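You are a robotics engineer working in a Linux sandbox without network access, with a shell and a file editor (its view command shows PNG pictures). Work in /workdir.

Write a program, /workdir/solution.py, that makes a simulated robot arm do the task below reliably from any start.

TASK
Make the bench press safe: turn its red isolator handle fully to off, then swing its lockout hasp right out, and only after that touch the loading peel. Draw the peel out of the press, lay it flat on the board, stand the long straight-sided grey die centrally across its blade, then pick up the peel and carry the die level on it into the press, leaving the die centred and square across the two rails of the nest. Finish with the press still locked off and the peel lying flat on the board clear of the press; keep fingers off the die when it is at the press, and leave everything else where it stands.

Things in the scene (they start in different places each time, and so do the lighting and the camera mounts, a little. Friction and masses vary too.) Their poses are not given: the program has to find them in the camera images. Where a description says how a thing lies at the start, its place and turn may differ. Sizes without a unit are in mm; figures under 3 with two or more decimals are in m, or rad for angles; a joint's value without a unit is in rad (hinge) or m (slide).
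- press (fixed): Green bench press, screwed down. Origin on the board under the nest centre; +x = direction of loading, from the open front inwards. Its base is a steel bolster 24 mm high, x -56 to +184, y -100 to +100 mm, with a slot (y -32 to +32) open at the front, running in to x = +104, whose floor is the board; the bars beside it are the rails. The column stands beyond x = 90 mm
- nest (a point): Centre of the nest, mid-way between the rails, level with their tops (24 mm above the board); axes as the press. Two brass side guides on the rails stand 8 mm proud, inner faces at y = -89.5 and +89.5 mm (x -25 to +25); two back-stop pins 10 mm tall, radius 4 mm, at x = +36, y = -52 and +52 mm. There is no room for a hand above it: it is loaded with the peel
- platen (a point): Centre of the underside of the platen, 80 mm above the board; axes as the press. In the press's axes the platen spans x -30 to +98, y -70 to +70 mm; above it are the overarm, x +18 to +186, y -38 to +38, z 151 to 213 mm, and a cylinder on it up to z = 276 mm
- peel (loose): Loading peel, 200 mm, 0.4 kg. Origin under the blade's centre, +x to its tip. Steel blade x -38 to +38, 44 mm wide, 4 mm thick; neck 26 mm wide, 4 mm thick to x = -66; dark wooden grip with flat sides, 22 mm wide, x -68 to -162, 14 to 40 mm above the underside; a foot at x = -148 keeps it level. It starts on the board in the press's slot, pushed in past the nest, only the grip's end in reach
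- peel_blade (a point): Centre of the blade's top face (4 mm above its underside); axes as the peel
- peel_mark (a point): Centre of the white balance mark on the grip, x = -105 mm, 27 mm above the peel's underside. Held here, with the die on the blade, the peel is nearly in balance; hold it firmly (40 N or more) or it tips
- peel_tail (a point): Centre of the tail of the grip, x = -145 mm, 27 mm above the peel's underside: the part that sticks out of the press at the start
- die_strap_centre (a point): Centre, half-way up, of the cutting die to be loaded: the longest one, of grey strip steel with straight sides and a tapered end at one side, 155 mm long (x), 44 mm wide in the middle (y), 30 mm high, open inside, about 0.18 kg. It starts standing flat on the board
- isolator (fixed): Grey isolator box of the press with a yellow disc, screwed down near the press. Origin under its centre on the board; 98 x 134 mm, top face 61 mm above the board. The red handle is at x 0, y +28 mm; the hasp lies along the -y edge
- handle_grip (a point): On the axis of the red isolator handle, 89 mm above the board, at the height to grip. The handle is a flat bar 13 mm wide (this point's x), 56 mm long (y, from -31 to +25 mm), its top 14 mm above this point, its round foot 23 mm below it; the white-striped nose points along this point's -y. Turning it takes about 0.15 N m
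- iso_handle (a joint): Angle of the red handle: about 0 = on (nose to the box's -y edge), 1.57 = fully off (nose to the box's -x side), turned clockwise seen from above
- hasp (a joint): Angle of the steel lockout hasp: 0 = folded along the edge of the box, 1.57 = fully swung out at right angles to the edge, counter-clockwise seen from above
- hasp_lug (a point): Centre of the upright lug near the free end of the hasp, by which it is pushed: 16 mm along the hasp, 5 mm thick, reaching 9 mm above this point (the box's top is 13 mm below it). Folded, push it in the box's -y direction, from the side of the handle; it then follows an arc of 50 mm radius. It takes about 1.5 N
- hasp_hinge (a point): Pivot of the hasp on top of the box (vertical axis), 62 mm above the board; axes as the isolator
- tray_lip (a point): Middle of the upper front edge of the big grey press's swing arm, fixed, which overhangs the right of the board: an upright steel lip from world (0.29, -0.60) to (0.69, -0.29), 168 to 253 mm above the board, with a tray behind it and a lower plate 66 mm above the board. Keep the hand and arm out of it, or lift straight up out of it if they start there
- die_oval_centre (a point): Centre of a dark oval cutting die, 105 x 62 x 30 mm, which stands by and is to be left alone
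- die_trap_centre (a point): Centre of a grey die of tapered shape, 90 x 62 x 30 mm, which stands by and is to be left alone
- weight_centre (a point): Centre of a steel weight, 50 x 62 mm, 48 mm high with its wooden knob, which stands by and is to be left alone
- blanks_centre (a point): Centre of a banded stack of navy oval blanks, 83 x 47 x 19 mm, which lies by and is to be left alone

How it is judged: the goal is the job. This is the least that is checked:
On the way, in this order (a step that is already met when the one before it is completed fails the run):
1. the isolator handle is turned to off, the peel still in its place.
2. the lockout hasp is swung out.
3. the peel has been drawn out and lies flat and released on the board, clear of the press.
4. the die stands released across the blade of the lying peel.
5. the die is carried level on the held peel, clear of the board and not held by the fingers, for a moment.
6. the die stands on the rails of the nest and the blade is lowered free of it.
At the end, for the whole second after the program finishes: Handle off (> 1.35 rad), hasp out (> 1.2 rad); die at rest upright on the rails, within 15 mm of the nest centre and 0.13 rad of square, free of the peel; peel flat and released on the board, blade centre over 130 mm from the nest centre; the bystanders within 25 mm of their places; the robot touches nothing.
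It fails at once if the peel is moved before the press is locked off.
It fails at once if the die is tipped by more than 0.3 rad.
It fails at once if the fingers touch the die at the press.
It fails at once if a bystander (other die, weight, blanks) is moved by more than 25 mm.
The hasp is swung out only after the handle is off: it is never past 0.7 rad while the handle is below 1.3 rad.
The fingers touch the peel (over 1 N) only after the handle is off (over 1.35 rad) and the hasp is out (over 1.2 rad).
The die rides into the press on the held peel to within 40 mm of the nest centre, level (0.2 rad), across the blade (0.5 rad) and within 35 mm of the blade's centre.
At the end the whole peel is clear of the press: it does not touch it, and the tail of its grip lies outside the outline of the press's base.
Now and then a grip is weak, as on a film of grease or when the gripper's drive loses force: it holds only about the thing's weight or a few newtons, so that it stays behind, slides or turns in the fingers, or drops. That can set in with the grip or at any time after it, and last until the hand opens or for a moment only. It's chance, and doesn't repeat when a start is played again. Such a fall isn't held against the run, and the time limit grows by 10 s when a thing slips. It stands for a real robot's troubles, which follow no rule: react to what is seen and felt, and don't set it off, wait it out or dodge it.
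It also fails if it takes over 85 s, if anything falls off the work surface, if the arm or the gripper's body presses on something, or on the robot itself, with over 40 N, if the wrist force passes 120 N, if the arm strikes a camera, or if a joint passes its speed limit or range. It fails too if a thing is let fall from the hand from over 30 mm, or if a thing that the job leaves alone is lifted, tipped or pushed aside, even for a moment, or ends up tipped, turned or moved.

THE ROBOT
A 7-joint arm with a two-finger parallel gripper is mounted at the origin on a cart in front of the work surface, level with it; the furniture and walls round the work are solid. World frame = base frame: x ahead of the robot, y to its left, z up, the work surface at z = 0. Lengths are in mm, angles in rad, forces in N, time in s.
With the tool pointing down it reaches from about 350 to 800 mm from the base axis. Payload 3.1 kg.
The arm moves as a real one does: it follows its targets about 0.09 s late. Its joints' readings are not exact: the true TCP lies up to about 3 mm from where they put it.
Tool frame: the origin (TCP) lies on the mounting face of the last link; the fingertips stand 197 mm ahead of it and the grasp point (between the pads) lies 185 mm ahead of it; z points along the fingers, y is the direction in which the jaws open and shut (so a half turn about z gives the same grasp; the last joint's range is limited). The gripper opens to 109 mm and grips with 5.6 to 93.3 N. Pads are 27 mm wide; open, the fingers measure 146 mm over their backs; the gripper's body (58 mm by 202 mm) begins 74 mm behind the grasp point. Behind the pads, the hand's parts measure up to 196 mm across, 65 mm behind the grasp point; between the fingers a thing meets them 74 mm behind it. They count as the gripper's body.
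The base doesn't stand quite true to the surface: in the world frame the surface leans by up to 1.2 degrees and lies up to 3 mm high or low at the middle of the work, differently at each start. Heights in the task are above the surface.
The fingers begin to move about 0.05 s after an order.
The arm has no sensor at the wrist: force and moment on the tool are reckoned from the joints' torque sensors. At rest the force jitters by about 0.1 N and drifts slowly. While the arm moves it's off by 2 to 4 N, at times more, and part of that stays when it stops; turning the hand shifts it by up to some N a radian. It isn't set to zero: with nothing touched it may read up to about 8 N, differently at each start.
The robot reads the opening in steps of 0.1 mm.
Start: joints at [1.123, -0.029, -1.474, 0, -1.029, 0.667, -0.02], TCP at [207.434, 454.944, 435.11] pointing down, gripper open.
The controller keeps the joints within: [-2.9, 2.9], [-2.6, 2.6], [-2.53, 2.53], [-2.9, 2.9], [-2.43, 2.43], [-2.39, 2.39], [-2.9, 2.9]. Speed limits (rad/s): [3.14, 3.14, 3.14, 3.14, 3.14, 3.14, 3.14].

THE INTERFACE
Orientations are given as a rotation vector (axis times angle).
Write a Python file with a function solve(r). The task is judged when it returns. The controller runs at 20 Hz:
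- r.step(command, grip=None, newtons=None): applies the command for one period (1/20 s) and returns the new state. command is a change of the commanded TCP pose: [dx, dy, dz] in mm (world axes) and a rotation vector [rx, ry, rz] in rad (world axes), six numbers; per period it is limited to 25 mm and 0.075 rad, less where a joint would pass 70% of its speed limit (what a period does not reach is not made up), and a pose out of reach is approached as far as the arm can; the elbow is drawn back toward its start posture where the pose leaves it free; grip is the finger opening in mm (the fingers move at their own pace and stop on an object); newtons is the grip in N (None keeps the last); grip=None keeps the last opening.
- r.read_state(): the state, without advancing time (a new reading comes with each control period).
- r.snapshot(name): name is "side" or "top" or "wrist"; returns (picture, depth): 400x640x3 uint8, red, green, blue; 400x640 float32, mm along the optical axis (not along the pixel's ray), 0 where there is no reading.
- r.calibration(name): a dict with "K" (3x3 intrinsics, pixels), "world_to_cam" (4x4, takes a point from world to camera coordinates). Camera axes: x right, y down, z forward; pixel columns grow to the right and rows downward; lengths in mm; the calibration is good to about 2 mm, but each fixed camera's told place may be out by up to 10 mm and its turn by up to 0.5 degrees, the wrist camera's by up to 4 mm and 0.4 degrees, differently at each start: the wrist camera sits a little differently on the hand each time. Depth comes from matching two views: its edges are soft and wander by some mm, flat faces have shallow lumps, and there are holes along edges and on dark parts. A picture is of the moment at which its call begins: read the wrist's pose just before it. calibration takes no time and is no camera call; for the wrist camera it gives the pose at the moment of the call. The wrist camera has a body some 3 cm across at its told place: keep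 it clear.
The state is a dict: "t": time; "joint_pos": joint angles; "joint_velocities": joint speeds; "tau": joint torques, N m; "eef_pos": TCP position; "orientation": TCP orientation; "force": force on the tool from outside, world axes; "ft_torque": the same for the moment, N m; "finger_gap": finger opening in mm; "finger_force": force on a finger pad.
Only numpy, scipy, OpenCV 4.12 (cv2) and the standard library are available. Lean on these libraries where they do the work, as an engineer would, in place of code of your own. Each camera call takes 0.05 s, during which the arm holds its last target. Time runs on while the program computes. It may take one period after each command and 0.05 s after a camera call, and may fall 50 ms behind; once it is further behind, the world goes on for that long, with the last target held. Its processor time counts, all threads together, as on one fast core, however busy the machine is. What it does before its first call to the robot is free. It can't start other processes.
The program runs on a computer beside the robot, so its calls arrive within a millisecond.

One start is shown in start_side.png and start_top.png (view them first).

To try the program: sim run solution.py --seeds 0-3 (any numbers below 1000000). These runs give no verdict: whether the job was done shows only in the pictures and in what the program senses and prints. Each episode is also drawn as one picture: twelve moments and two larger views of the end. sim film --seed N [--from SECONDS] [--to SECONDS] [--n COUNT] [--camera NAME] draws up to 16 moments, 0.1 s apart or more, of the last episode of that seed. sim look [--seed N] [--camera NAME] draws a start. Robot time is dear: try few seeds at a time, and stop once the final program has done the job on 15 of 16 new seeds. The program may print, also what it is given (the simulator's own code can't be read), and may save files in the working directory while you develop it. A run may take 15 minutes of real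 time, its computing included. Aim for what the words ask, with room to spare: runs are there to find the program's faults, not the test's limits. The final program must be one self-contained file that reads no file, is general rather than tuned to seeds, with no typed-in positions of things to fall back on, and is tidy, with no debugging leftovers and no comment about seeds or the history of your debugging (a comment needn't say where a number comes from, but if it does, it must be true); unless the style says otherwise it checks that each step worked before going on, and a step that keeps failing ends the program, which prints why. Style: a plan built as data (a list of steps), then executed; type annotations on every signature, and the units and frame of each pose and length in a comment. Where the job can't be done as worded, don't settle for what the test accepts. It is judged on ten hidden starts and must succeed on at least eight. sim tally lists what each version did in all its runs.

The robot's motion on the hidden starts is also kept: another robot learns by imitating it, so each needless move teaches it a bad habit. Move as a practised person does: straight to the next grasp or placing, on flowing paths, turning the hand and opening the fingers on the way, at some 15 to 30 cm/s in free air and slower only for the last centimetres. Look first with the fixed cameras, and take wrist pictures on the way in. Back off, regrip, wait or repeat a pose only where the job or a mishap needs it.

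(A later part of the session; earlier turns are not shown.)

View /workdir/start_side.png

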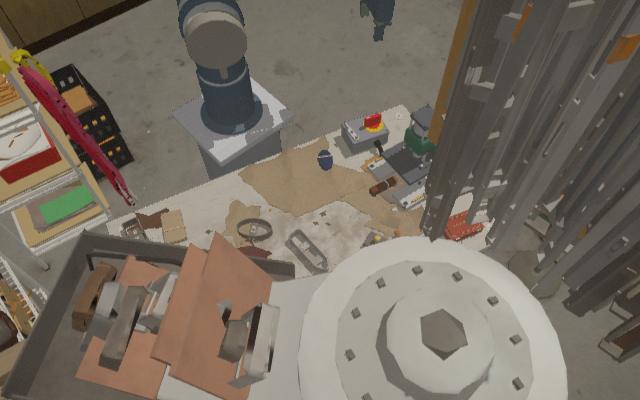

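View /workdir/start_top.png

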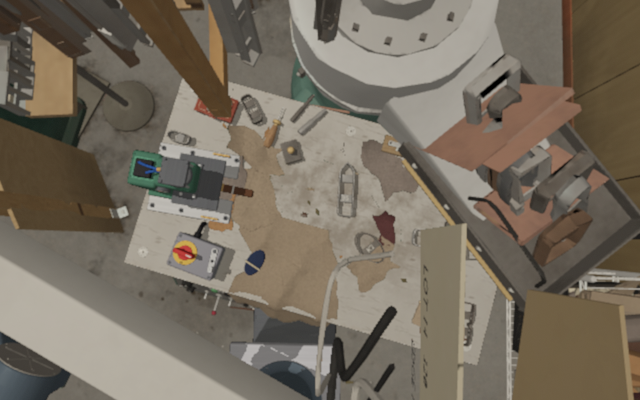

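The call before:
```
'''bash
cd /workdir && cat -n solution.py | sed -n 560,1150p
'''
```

```text
   560	        self.width = 0.0                     # mm, of the thing last grasped
   561	        self.least_gap = 0.0                 # mm: a smaller finger gap means the load is gone
   562	        self.least_grip = 0.0                # N: a smaller pad force means the grip has weakened
   563	        self.rest_force = self.state["force"].copy()  # N, world: the reading with nothing touched
   564	        self.force_limit = 25.0              # N
   565	
   566	    def tool_pose(self, sample: Array) -> tuple[Array, Rotation]:
   567	        """TCP position (mm) and orientation, world, of a path sample."""
   568	        turn = Rotation.from_rotvec([*sample[4:], 0]) * Rotation.from_euler("z", sample[3]) * self.DOWN
   569	        return sample[:3] - turn.apply([0, 0, GRASP_POINT]), turn
   570	
   571	    def measured(self) -> Array:
   572	        """The hand as the joints read it, as a path sample."""
   573	        axes = Rotation.from_rotvec(self.state["orientation"]).as_matrix()
   574	        point = self.state["eef_pos"] + GRASP_POINT * axes[:, 2]
   575	        yaw = self.wrist_yaw(point, np.arctan2(-axes[1, 0], -axes[0, 0]))
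   576	        return np.array([*point, yaw, axes[1, 2], -axes[0, 2]])
   577	
   578	    @staticmethod
   579	    def wrist_yaw(point: Vector, yaw: float) -> float:
   580	        """`yaw`, give or take whole turns, as the last joint reaches it with the hand at `point`."""
   581	        bearing = np.arctan2(point[1], point[0])
   582	        return bearing + wrap(yaw - bearing)
   583	
   584	    def on_board(self, sample: Array) -> tuple[Array, float]:
   585	        x, y, z = transform(self.world_to_board, sample[:3])
   586	        return np.array([x, y, sample[3]]), z
   587	
   588	    def now(self) -> tuple[Array, float]:
   589	        """Pose and height at which the hand is."""
   590	        return self.on_board(self.measured())
   591	
   592	    def goal(self) -> tuple[Array, float]:
   593	        """Pose and height at which the queued moves end."""
   594	        return self.on_board((self.queue or self.recent)[-1])
   595	
   596	    def go(self, pose: Vector, height: float, speed: float) -> None:
   597	        """Queue a straight move of the hand."""
   598	        to_world = np.linalg.inv(self.world_to_board)
   599	        point = transform(to_world, np.array([pose[0], pose[1], height]))
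   600	        start = (self.queue or self.recent)[-1]
   601	        end = np.array([*point, self.wrist_yaw(point, pose[2]), -to_world[1, 2], to_world[0, 2]])
   602	        seconds = max(np.linalg.norm(end[:3] - start[:3]) / speed, abs(end[3] - start[3]) / TURN_RATE)
   603	        self.queue.extend(np.linspace(start, end, max(1, int(np.ceil(seconds / PERIOD - 0.2))) + 1)[1:])
   604	
   605	    def rise(self, height: float, speed: float = CARRY) -> None:
   606	        """Queue a move straight up, unless the hand will be that high already."""
   607	        pose, present = self.goal()
   608	        if present < height - 2:
   609	            self.go(pose, height, speed)
   610	
   611	    def advance(self) -> Array:
   612	        """The next sample of the smoothed path."""
   613	        self.recent.append(self.queue.popleft() if self.queue else self.recent[-1])
   614	        return self.SMOOTHING @ np.array(self.recent)
   615	
   616	    def send(self, sample: Array) -> None:
   617	        """Command one period towards `sample`, no further than the controller follows in full."""
   618	        move = sample - self.sent
   619	        swing = wrap(np.arctan2(sample[1], sample[0]) - np.arctan2(self.sent[1], self.sent[0]))
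   620	        excess = max(1, np.linalg.norm(move[:3]) / 21, np.linalg.norm(move[3:]) / 0.074,
   621	                     abs(move[3] - swing) / 0.1)
   622	        sample = self.sent + move / excess
   623	        (here, turn), (there, new_turn) = self.tool_pose(self.sent), self.tool_pose(sample)
   624	        command = np.r_[there - here, (new_turn * turn.inv()).as_rotvec()]
   625	        self.state, self.sent = self.robot.step(command, self.opening, self.newtons), sample
   626	
   627	    def tick(self) -> None:
   628	        self.send(self.advance())
   629	        self.watch()
   630	
   631	    def watch(self) -> None:
   632	        """Raise Mishap on a knock, a lost load or a weakened grip."""
   633	        push = np.linalg.norm(self.state["force"] - self.rest_force)
   634	        if push > self.force_limit:
   635	            self.halt()
   636	            raise Mishap(f"the hand met {push:.0f} N")
   637	        require(self.state["finger_gap"] >= self.least_gap, "the fingers lost what they held")
   638	        require(self.state["finger_force"] >= self.least_grip, "the grip went weak")
   639	
   640	    def run(self, leave: int = 0) -> None:
   641	        while len(self.queue) > leave:
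   642	            self.tick()
   643	
   644	    def settle(self) -> None:
   645	        """Finish the queued moves and let the arm catch up."""
   646	        self.run()
   647	        for _ in self.SMOOTHING[1:]:
   648	            self.tick()
   649	
   650	    def halt(self) -> None:
   651	        """Drop the queued moves and stay where the hand is: for when it has met something."""
   652	        self.queue.clear()
   653	        self.recent.extend([np.r_[self.measured()[:3], self.sent[3:]]] * len(self.SMOOTHING))
   654	
   655	    def stop_rising(self) -> None:
   656	        """Rise no further; what is under way along the board goes on."""
   657	        self.recent.extend([np.r_[s[:2], min(s[2], self.sent[2]), s[3:]] for s in self.recent])
   658	
   659	    def touch_down(self, pose: Vector, height: float, speed: float, early: float = 0.0) -> None:
   660	        """Lower the load until it is felt to land: at hand `height`, or sooner if it has slid down.
   661	
   662	        `early` is how much sooner (mm) that is expected.
   663	        """
   664	        self.run()
   665	        self.go(pose, min(height + early + 6, self.goal()[1]), speed)
   666	        self.go(pose, height - 3, CREEP)
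   667	        self.queue.extend([self.queue[-1]] * len(self.SMOOTHING))
   668	        lifts = deque([self.state["force"][2]] * 4, 4)  # N, upwards
   669	        while self.queue:
   670	            self.send(self.advance())
   671	            lift, near = self.state["force"][2], self.now()[1] < height + early + 3.5
   672	            if lift - self.rest_force[2] > 12 or near and lift - lifts[0] > 6:
   673	                self.halt()
   674	            else:
   675	                self.watch()
   676	            lifts.append(lift)
   677	
   678	    def open(self, gap: float) -> None:
   679	        """Set the fingers moving to `gap` mm; the hand goes on meanwhile."""
   680	        self.opening, self.least_gap, self.least_grip = gap, 0.0, 0.0
   681	
   682	    def release(self, gap: float) -> None:
   683	        """Open to `gap` mm, and wait until the pads are off the thing."""
   684	        free = min(gap - 2, self.state["finger_gap"] + 5)
   685	        self.open(gap)
   686	        for _ in range(12):
   687	            self.send(self.advance())
   688	            if self.state["finger_gap"] > free:
   689	                break
   690	
   691	    def grasp(self, width: float, newtons: float, name: str) -> None:
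   692	        """Finish the queued moves and close on a thing `width` mm wide; a weak grip is taken anew."""
   693	        self.run()
   694	        for _ in self.SMOOTHING[3:]:
   695	            self.tick()
   696	        for retry in range(TRIES):
   697	            if retry:
   698	                self.release(width + 8)
   699	            self.opening, self.newtons, self.width = 0.0, newtons, width
   700	            for count in range(20):
   701	                before = self.state["finger_gap"]
   702	                self.tick()
   703	                if count > 2 and abs(self.state["finger_gap"] - before) < 0.4:
   704	                    break
   705	            gap = self.state["finger_gap"]
   706	            require(abs(gap - width) < min(3.5, width / 2), f"the fingers closed to {gap:.1f} mm on the {name}")
   707	            if self.state["finger_force"] > newtons / 2:
   708	                self.least_gap = gap - min(4, width / 2)
   709	                return
   710	        raise Mishap(f"the grip on the {name} stays weak")
   711	
   712	    def picture(self, name: str) -> View:
   713	        """A camera's view, still in the world frame."""
   714	        calibration = self.robot.calibration(name)
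   715	        camera = np.linalg.inv(calibration["world_to_cam"])
   716	        return View(*self.robot.snapshot(name), calibration["K"], camera)
   717	
   718	    def wrist_picture(self) -> tuple[View, Array]:
   719	        """The wrist camera's view, still in the world frame, and its points (mm) in the tool frame."""
   720	        self.state, tool = self.robot.read_state(), np.eye(4)
   721	        tool[:3, :3] = Rotation.from_rotvec(self.state["orientation"]).as_matrix()
   722	        tool[:3, 3] = self.state["eef_pos"]
   723	        view = self.picture("wrist")
   724	        view.camera[:3, 3] -= tool[:3, :3] @ self.camera_error
   725	        return view, view.points(np.linalg.inv(tool) @ view.camera)
   726	
   727	    def calibrate(self) -> None:
   728	        self.camera_error += camera_error(self.wrist_picture()[1], self.state["finger_gap"])
   729	
   730	    def look(self, resurvey: bool = False, after: float = np.inf) -> View:
   731	        """Take a wrist picture, less the hand, as the queued moves end or `after` s into them.
   732	
   733	        The picture takes a period, so the command before it covers two. With `resurvey` it also
   734	        improves the estimate of the board's plane.
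   735	        """
   736	        self.run(leave=int(max(2, len(self.queue) - after / PERIOD)))
   737	        self.send((self.advance() + self.advance()) / 2)
   738	        self.watch()
   739	        view, points = self.wrist_picture()
   740	        x, z = points[..., 0], points[..., 2]
   741	        out = abs(points[..., 1]) - self.state["finger_gap"] / 2
   742	        hand = (z < GRASP_POINT + FINGERTIP + 3) & (x > -PAD_HALF_WIDTH - 3) & (out > -1.5)
   743	        hand = hand & (out < FINGER_THICKNESS + 4) | (z < 135) & (x > -36)
   744	        view.depth[grown(hand, 4)] = np.nan
   745	        if resurvey:
   746	            self.board_points.append(view.low_points())
   747	            self.world_to_board = fit_board(np.vstack(self.board_points), 1.0)
   748	        view.level(self.world_to_board)
   749	        return view
   750	
   751	
   752	# =========================================== The job ============================================
   753	
   754	@dataclass
   755	class Loose:
   756	    """The peel or the die."""
   757	    pose: Array                # where it was last seen or let go
   758	    lift: float = 0.0          # mm, height of its underside there
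   759	    hold: Array | None = None  # the hand's pose in its frame, while it moves with the hand
   760	
   761	    def hand_for(self, pose: Array) -> Array:
   762	        """The hand's pose that brings it to `pose`."""
   763	        return compose(pose, self.hold)
   764	
   765	    def pose_for(self, hand: Array) -> Array:
   766	        """Its pose with the hand at `hand`, if it has not slipped."""
   767	        return compose(hand, inverse(self.hold))
   768	
   769	
   770	@dataclass
   771	class Job:
   772	    """The arm and what is known of the scene."""
   773	    arm: Arm
   774	    isolator: Array            # pose
   775	    press: Array               # pose
   776	    peel: Loose
   777	    die: Loose
   778	    grid: Grid
   779	    clutter: Array             # plan-view mask, on `grid`, of the things to be left alone
   780	    handle: float = 0.0        # rad
   781	    hasp: float = 0.0          # rad
   782	    refuge: tuple[Array, float] | None = None  # hand pose and height: where to put a load down
   783	
   784	    def move_peel(self, pose: Array, lift: float, speed: float) -> None:
   785	        """Queue a move of the held peel to a pose, with its underside `lift` mm up."""
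   786	        self.arm.go(self.peel.hand_for(pose), PEEL_GRASP + lift, speed)
   787	
   788	    def let_go(self, gap: float) -> None:
   789	        """Open to `gap` mm, noting where that leaves the load."""
   790	        for thing in (self.peel, self.die):
   791	            if thing.hold is not None:
   792	                thing.pose, thing.hold = thing.pose_for(self.arm.now()[0]), None
   793	        self.refuge = None
   794	        self.arm.release(gap)
   795	
   796	    def in_press(self, x: float) -> Array:
   797	        """The pose at `x` mm on the press's axis."""
   798	        return compose(self.press, (x, 0, 0))
   799	
   800	    def depth(self, pose: Array) -> float:
   801	        """A pose's x (mm) in the press's frame."""
   802	        return float(relative(self.press, pose)[0])
   803	
   804	
   805	def survey(arm: Arm) -> Job:
   806	    """Find everything roughly with the fixed cameras."""
   807	    arm.calibrate()
   808	    top, side = arm.picture("top"), arm.picture("side")
   809	    for view in (top, side):
   810	        view.level(fit_board(view.low_points(), 3.0))
   811	        radius = np.hypot(view.xyz[..., 0], view.xyz[..., 1])
   812	        view.xyz[(radius < REACH[0] - 80) | (radius > REACH[1] + 40)] = np.nan
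   813	    isolator, (press, peel) = spot_isolator(top), spot_press(top)
   814	    grid = Grid((REACH[1] / 2 + 100, 0), (REACH[1] / 2 - 100, 450))  # the board within reach
   815	    known = np.zeros(grid.shape, np.uint8)
   816	    for pose, outline in ((press, BOLSTER_OUTLINE), (peel, GRIP_OUTLINE), (isolator, BOX_OUTLINE)):
   817	        grid.fill(known, from_frame(pose, outline))
   818	    dies = spot_dies(wall_map(top, side, grid) * ~grown(known, 4), grid)
   819	    require(DIE_FILTER in dies, "the fixed cameras do not show the long die")
   820	    die = dies.pop(DIE_FILTER)
   821	    grid.fill(known, from_frame(die, DIE_OUTLINE))
   822	    clutter = (spot_solids(top, grid) & ~grown(known, 5)).astype(np.uint8)
   823	    for kind, pose in dies.items():
   824	        grid.fill(clutter, from_frame(pose, kind.outline))
   825	    return Job(arm, isolator, press, Loose(peel), Loose(die), grid, clutter)
   826	
   827	
   828	def come_over(arm: Arm, pose: Array, height: float, resurvey: bool = False) -> View:
   829	    """Fly to `height` over a pose, and take a picture while starting down."""
   830	    arm.go(pose, height, FAST)
   831	    arm.go(pose, height - 28, 0.8 * NEAR)
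   832	    return arm.look(resurvey)
   833	
   834	
   835	def come_down(arm: Arm, pose: Array, top: float, height: float) -> None:
   836	    """Line up while the fingertips are still above a thing's `top`, then go down to `height`."""
   837	    arm.go(pose, min(top + FINGERTIP + 12, arm.goal()[1]), NEAR)
< truncated lines 279-298 >
... the top camera is out by this much
   858	    for place in (job.press, job.peel.pose, job.die.pose, job.grid.corner):
   859	        place[:2] += shift
   860	    job.handle = handle_angle(view, job.isolator)
   861	    come_down(arm, handle_grip(job, job.handle), HANDLE_TOP, HANDLE_GRIP)
   862	    arm.force_limit = 50
   863	    arm.grasp(HANDLE_WIDTH, 22, "handle")
   864	    arm.go(handle_grip(job, END_STOP + 0.04), HANDLE_GRIP, NEAR)
   865	    arm.settle()
   866	    arm.release(36)
   867	
   868	
   869	def check_handle(job: Job) -> None:
   870	    job.arm.rise(HANDLE_TOP + 30)
   871	    job.handle = handle_angle(job.arm.look(resurvey=True), job.isolator)
   872	    require(job.handle > END_STOP - 0.1, f"the handle stands at {job.handle:.2f} rad")
   873	
   874	
   875	def lug_grip(job: Job, angle: float) -> Array:
   876	    """The hand's pose on the lug when the hasp stands at `angle`."""
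   877	    return compose(hasp_frame(job.isolator, angle), (*HASP_LUG, -np.pi))
   878	
   879	
   880	def swing_hasp(job: Job) -> None:
   881	    arm, height, end = job.arm, LUG_TOP + 2, END_STOP + 0.03
   882	    arm.open(50)
   883	    view = come_over(arm, lug_grip(job, job.hasp), HANDLE_TOP + 32)
   884	    see_isolator(job, view)
   885	    job.hasp = hasp_angle(view, job.isolator)
   886	    arm.open(24)
   887	    arm.go(lug_grip(job, job.hasp), height, NEAR)
   888	    arm.force_limit = 35
   889	    arm.grasp(LUG_THICKNESS, 9, "hasp's lug")
   890	    for angle in np.linspace(job.hasp, end, int(abs(end - job.hasp) / TURN_RATE / PERIOD) + 2)[1:]:
   891	        arm.go(lug_grip(job, angle), height, FAST)
   892	    arm.settle()
   893	    arm.release(44)
   894	
   895	
   896	def check_hasp(job: Job) -> None:
   897	    job.arm.rise(LUG_TOP + 42)
   898	    view = job.arm.look()
   899	    see_isolator(job, view)
   900	    job.hasp = hasp_angle(view, job.isolator)
   901	    require(job.hasp > END_STOP - 0.13, f"the hasp stands at {job.hasp:.2f} rad")
   902	
   903	
   904	# ---- The peel ----
   905	
   906	def choose_peel_hold(job: Job) -> Array:
   907	    """Where to take the peel, in its frame: at the mark if the camera then clears the overarm."""
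   908	    room = OVERARM_FRONT - 25 - CAMERA_REACH - job.depth(job.peel.pose)
   909	    return np.array([np.clip(room, PEEL_TAIL, PEEL_MARK), 0, 0])
   910	
   911	
   912	def look_at_peel(job: Job, deepest: float = 0.0) -> View:
   913	    """Come over the peel's grip from behind, no further in than press x = `deepest`, and find it."""
   914	    hand = compose(job.peel.pose, choose_peel_hold(job))
   915	    job.arm.open(44)
   916	    view = come_over(job.arm, compose(hand, (min(-14, deepest - job.depth(hand)), 0, 0)), 112, True)
   917	    job.peel.pose = find_peel(view, job.peel.pose)
   918	    return view
   919	
   920	
   921	def take_peel(job: Job) -> None:
   922	    hold = choose_peel_hold(job)
   923	    hand = compose(job.peel.pose, hold)
   924	    come_down(job.arm, hand, GRIP_TOP, PEEL_GRASP)
   925	    job.arm.grasp(GRIP_WIDTH, PEEL_NEWTONS, "peel")
   926	    job.peel.hold = hold
   927	    if job.die.lift == BLADE_TOP:
   928	        job.die.hold = relative(job.die.pose, hand)
   929	
   930	
   931	def clearance(job: Job, poses: Array, shape: Sequence[Array], from_press: bool) -> Array:
   932	    """For each pose, the room (mm) that outlines keep from other things, and maybe the press."""
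   933	    taken = job.clutter.copy()
   934	    job.grid.fill(taken, from_frame(job.isolator, rectangle(-49, 49, 110)))  # with the hasp out
   935	    if job.die.lift == 0:
   936	        job.grid.fill(taken, from_frame(job.die.pose, DIE_OUTLINE))
   937	    if from_press:
   938	        job.grid.fill(taken, from_frame(job.press, BOLSTER_OUTLINE))
   939	    room = cv2.distanceTransform(1 - taken, cv2.DIST_L2, 5) * CELL
   940	    x, y = along_outlines(shape, 14.0).T
   941	    cos, sin = np.cos(poses[:, 2:]), np.sin(poses[:, 2:])
   942	    points = np.dstack([poses[:, :1] + cos * x - sin * y, poses[:, 1:2] + sin * x + cos * y])
   943	    cells = np.clip(job.grid.cells(points), 0, np.array(job.grid.shape) - 1)
   944	    return room[cells[..., 0], cells[..., 1]].min(1)
   945	
   946	
   947	def free_place(job: Job, shape: Sequence[Array]) -> Array:
   948	    """The peel's pose with room for `shape` that is nearest to straight out before the press."""
   949	    back, aside, yaw = (axis.ravel() for axis in np.meshgrid(
   950	        np.arange(0, 46, 15), np.arange(-90, 91, 15), np.linspace(-0.9, 0.9, 19)))
   951	    places = np.c_[from_frame(job.press, np.c_[BLADE_CLEAR - back, aside]), job.press[2] + yaw]
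   952	    room = clearance(job, places, shape, from_press=True)
   953	    effort = back + abs(aside) + 120 * abs(yaw) + 0.5 * np.maximum(27 - room, 0) ** 2
   954	    require(room[effort.argmin()] > 8, "there is no room on the board for the peel")
   955	    return places[effort.argmin()]
   956	
   957	
   958	def is_blocked(job: Job, start: Array, end: Array) -> bool:
   959	    """Whether a loose thing stands near the way of the held peel between two poses."""
   960	    x = job.peel.hold[0]
   961	    shape = PEEL_SHAPE + [rectangle(x - PAD_HALF_WIDTH, x + PAD_HALF_WIDTH, 30)]
   962	    poses = np.linspace(start, np.append(end[:2], start[2] + wrap(end[2] - start[2])), 10)
   963	    return bool(clearance(job, poses, shape, from_press=False).min() < 14)
   964	
   965	
   966	def lay_peel_down(job: Job, shape: Sequence[Array]) -> None:
   967	    """Draw the held peel out, over whatever is in its way, and lay it where `shape` has room."""
   968	    arm, place = job.arm, free_place(job, shape)
   969	    start = job.peel.pose_for(arm.goal()[0])
   970	    in_slot = job.depth(start) > BLADE_OUT
   971	    over = is_blocked(job, job.in_press(BLADE_OUT) if in_slot else start, place)
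   972	    arm.rise(PEEL_GRASP + PEEL_SKIM, GENTLE)
   973	    if in_slot:
   974	        free = min(job.depth(start), BLADE_PAST_DIE) if over else BLADE_OUT
   975	        job.move_peel(job.in_press(free), PEEL_SKIM, CARRY)
   976	    if over:
   977	        arm.least_grip = PEEL_NEWTONS / 2
   978	        arm.rise(PEEL_GRASP + PEEL_OVER, NEAR)
   979	        view = arm.look()
   980	        hand, height = arm.now()
   981	        expected = job.peel.pose_for(hand)
   982	        slip = relative(expected, find_peel(view, expected, height - PEEL_GRASP))
   983	        require(np.hypot(*slip[:2]) < 9, "the peel slipped in the fingers")
   984	        arm.least_grip, job.refuge = 0.0, (job.peel.hand_for(place), PEEL_GRASP)
   985	    job.move_peel(place, PEEL_OVER if over else PEEL_SKIM, CARRY)
   986	    arm.touch_down(job.peel.hand_for(place), PEEL_GRASP, GENTLE)
   987	    job.let_go(44)
   988	
   989	
   990	def draw_peel(job: Job) -> None:
   991	    view = look_at_peel(job)
   992	    if job.depth(job.peel.pose) > 0:  # still in its place, where the platen is in full view
   993	        job.press = find_top_face(view, PLATEN_FACE, PLATEN_TOP, job.press, "platen")
   994	    take_peel(job)
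   995	    lay_peel_down(job, PEEL_SHAPE + PEEL_FINGER_ROOM + DIE_ROOM)
   996	
   997	
   998	def park_peel(job: Job) -> None:
   999	    if job.peel.hold is None:
  1000	        look_at_peel(job)
  1001	        take_peel(job)
  1002	    lay_peel_down(job, PEEL_SHAPE + PEEL_FINGER_ROOM)
  1003	
  1004	
  1005	def check_peel_clear(job: Job) -> None:
  1006	    job.arm.rise(100)
  1007	    job.peel.pose = find_peel(job.arm.look(resurvey=True), job.peel.pose)
  1008	    depth = job.depth(job.peel.pose)
  1009	    require(depth < BLADE_CLEAR + 12, f"the peel's blade lies only {-depth:.0f} mm out")
  1010	
  1011	
  1012	# ---- The die ----
  1013	
  1014	@dataclass(frozen=True)
  1015	class DieGrip:
  1016	    """A way to take the die."""
  1017	    sides: tuple[float, ...]  # mm, die y at which the hand may stand
  1018	    width: float              # mm between the pads
  1019	    opening: float            # mm, before and after
  1020	    height: float             # mm from the die's underside up to the grasp point
  1021	    effort: float             # how much less it is liked
  1022	
  1023	
  1024	DIE_GRIPS = [DieGrip((0.0,), DIE_WIDTH, 62, 18, 0),           # across the whole die
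  1025	             DieGrip((-20.8, 20.8), DIE_WALL, 17, 31, 50)]    # by one wall, where room is short
  1026	
  1027	
  1028	def lip_room(hand: Array) -> tuple[float, Array]:
  1029	    """Room (mm) between the hand at a pose and the tray's lip, and the way (board) away from it."""
  1030	    x, y = TRAY_LIP[1] - TRAY_LIP[0]
  1031	    lip = (*TRAY_LIP[0], np.arctan2(y, x))
  1032	    along, before = into_frame(lip, from_frame(hand, HAND_SAMPLES)).T
  1033	    past_end = np.maximum(along - np.hypot(x, y) - 10, 0)
  1034	    room = np.where(past_end > 0, np.hypot(past_end, np.maximum(before, 0)), before)
  1035	    return float(room.min()) - LIP_THICKNESS, turning(lip[2])[:, 1]
  1036	
  1037	
  1038	def across_blade(job: Job) -> Array:
  1039	    """The hand's pose over the middle of the blade, jaws along the peel, the wrist least turned."""
  1040	    hands = [compose(job.peel.pose, (0, 0, turn)) for turn in (-np.pi / 2, np.pi / 2)]
  1041	    return min(hands, key=lambda hand: abs(wrap(hand[2] - np.arctan2(hand[1], hand[0]))))
  1042	
  1043	
  1044	def choose_die_hold(job: Job, neighbours: Array) -> tuple[Array, DieGrip]:
  1045	    """Where (die frame) and how to take the die: near its middle, with room and little turning.
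  1046	
  1047	    `neighbours` are points (mm, die frame) on the things beside it.
  1048	    """
  1049	    arm, place = job.arm, across_blade(job)
  1050	    yaws = arm.goal()[0][2], arm.wrist_yaw(place, place[2])
  1051	
  1052	    def effort(choice: tuple[Array, DieGrip]) -> float:
  1053	        hold, grip = choice
  1054	        hand = compose(job.die.pose, hold)
  1055	        yaw = arm.wrist_yaw(hand, hand[2])
  1056	        strained = abs(yaw - np.arctan2(hand[1], hand[0])) > WRIST_RANGE
  1057	        reach = (PAD_HALF_WIDTH + 4, grip.opening / 2 + FINGER_THICKNESS + 2)
  1058	        crowding = min(np.sum((abs(neighbours - hold[:2]) < reach).all(1)), 40)
  1059	        return (grip.effort + abs(hold[0] + 3) + 30 * sum(abs(yaw - other) for other in yaws)
  1060	                + 1000 * strained + 3 * crowding + 12 * max(0.0, 9 - lip_room(hand)[0]))
  1061	
  1062	    return min(((np.array([x, y, turn]), grip) for grip in DIE_GRIPS for y in grip.sides
  1063	                for x in range(-21, 16, 6) for turn in (0, np.pi)), key=effort)
  1064	
  1065	
  1066	def look_at_die(job: Job) -> Array:
  1067	    """Come over the die and find it. Returns points (mm, die frame) on the things beside it."""
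  1068	    arm, die = job.arm, job.die
  1069	    hand = compose(die.pose, choose_die_hold(job, np.empty((0, 2)))[0])
  1070	    room, away = lip_room(hand)
  1071	    hand[:2] += away * max(0.0, 22 - room)
  1072	    arm.open(DIE_GRIPS[0].opening)
  1073	    view = come_over(arm, hand, 112)
  1074	    found = find_die(view, die.pose, die.lift, 0.55) or find_die(view, die.pose, 0, 0.55, fallen=True)
  1075	    if found is None:
  1076	        hand[:2] += away * max(0.0, 40 - room)
  1077	        arm.go(hand, 180, FAST)
  1078	        arm.settle()
  1079	        view = arm.look()
  1080	        found = find_die(view, die.pose, 0, 0.45, fallen=True)
  1081	    require(found is not None, "the wrist camera does not show the die standing upright")
  1082	    die.pose = found[0]
  1083	    if found[1] > BLADE_TOP + 4:  # it leans on something
  1084	        die.lift = found[1]
  1085	    points = into_frame(die.pose, view.xyz[view.within(die.pose, DIE_OUTLINE, 40, die.lift + 19, 80)][:, :2])
  1086	    return points[abs(points[:, 1]) > DIE_WIDTH / 2 + 8]
  1087	
  1088	
  1089	def stand_die(job: Job) -> None:
  1090	    arm, die = job.arm, job.die
  1091	    hold, grip = choose_die_hold(job, look_at_die(job))
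  1092	    require(np.linalg.norm(die.pose[:2] - job.press[:2]) > FINGERS_OFF,
  1093	            "the die is at the press, where fingers may not touch it", GIVE_UP)
  1094	    hand = compose(die.pose, hold)
  1095	    require(lip_room(hand)[0] > 0, "the tray's lip leaves the hand no room over the die", GIVE_UP)
  1096	    arm.open(grip.opening)
  1097	    if abs(wrap(hand[2] - arm.goal()[0][2])) > 0.4:
  1098	        arm.go(hand, arm.goal()[1], FAST)
  1099	    come_down(arm, hand, die.lift + DIE_TOP + 4, die.lift + grip.height)
  1100	    arm.grasp(grip.width, DIE_NEWTONS, "die")
  1101	
  1102	    die.hold, job.refuge, die.lift = hold, (hand, die.lift + grip.height), 0.0
  1103	    arm.least_grip = DIE_NEWTONS / 2
  1104	    arm.go(hand, grip.height + DIE_CARRY, CARRY)
  1105	    arm.run()
  1106	    arm.least_grip = 0.0  # from here on, the blade is as near as the way back
  1107	    target = die.hand_for(compose(across_blade(job), (0, 0, hold[2])))
  1108	    arm.go(target, grip.height + DIE_CARRY, 0.85 * FAST)
  1109	    arm.go(target, grip.height + DIE_CARRY - 26, 0.8 * NEAR)
  1110	    view = arm.look()
  1111	    job.refuge = (target, grip.height + BLADE_TOP)
  1112	    hand, height = arm.now()
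  1113	    found = find_die(view, die.pose_for(hand), height - grip.height, 0.25)
  1114	    sag = 12.0 if found is None else height - grip.height - found[1]  # mm it has slid down
  1115	    arm.touch_down(*job.refuge, 0.8 * NEAR, early=max(sag - 3, 0))
  1116	    die.lift = BLADE_TOP
  1117	    job.let_go(grip.opening)
  1118	
  1119	
  1120	def offset_across(frame: Array, die: Array) -> Array:
  1121	    """How far (mm, mm, rad) the die is from standing centrally across a frame's x axis."""
  1122	    x, y, yaw = relative(frame, die)
  1123	    return np.array([x, y, wrap(yaw - np.pi / 2, np.pi)])
  1124	
  1125	
  1126	def in_words(offset: Array) -> str:
  1127	    return f"({offset[0]:.0f}, {offset[1]:.0f}) mm and {offset[2]:.2f} rad"
  1128	
  1129	
  1130	def check_die_on_blade(job: Job) -> None:
  1131	    job.arm.rise(90)
  1132	    found = find_die(job.arm.look(), job.die.pose, BLADE_TOP, 0.4)
  1133	    require(found is not None, "the die does not stand on the blade")
  1134	    job.die.pose = found[0]
  1135	    error = offset_across(job.peel.pose, job.die.pose)
  1136	    require(np.all(abs(error) < (8, 8, 0.08)), f"the die is off the blade's middle by {in_words(error)}")
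  1137	
  1138	
  1139	def is_in_nest(job: Job) -> bool:
  1140	    x, y, yaw = offset_across(job.press, job.die.pose)
  1141	    return job.die.lift == RAIL_TOP and np.hypot(x, y) < 9 and abs(yaw) < 0.07
  1142	
  1143	
  1144	def see_die_for_loading(job: Job, view: View) -> None:
  1145	    """Find the die: on the blade, or on the rails where a slip may have left it."""
  1146	    die = job.die
  1147	    on_rails = find_die_on_rails(view, job.press, die.pose)
  1148	    if on_rails is not None:
  1149	        die.pose, die.lift = on_rails, RAIL_TOP
  1150	        return
```

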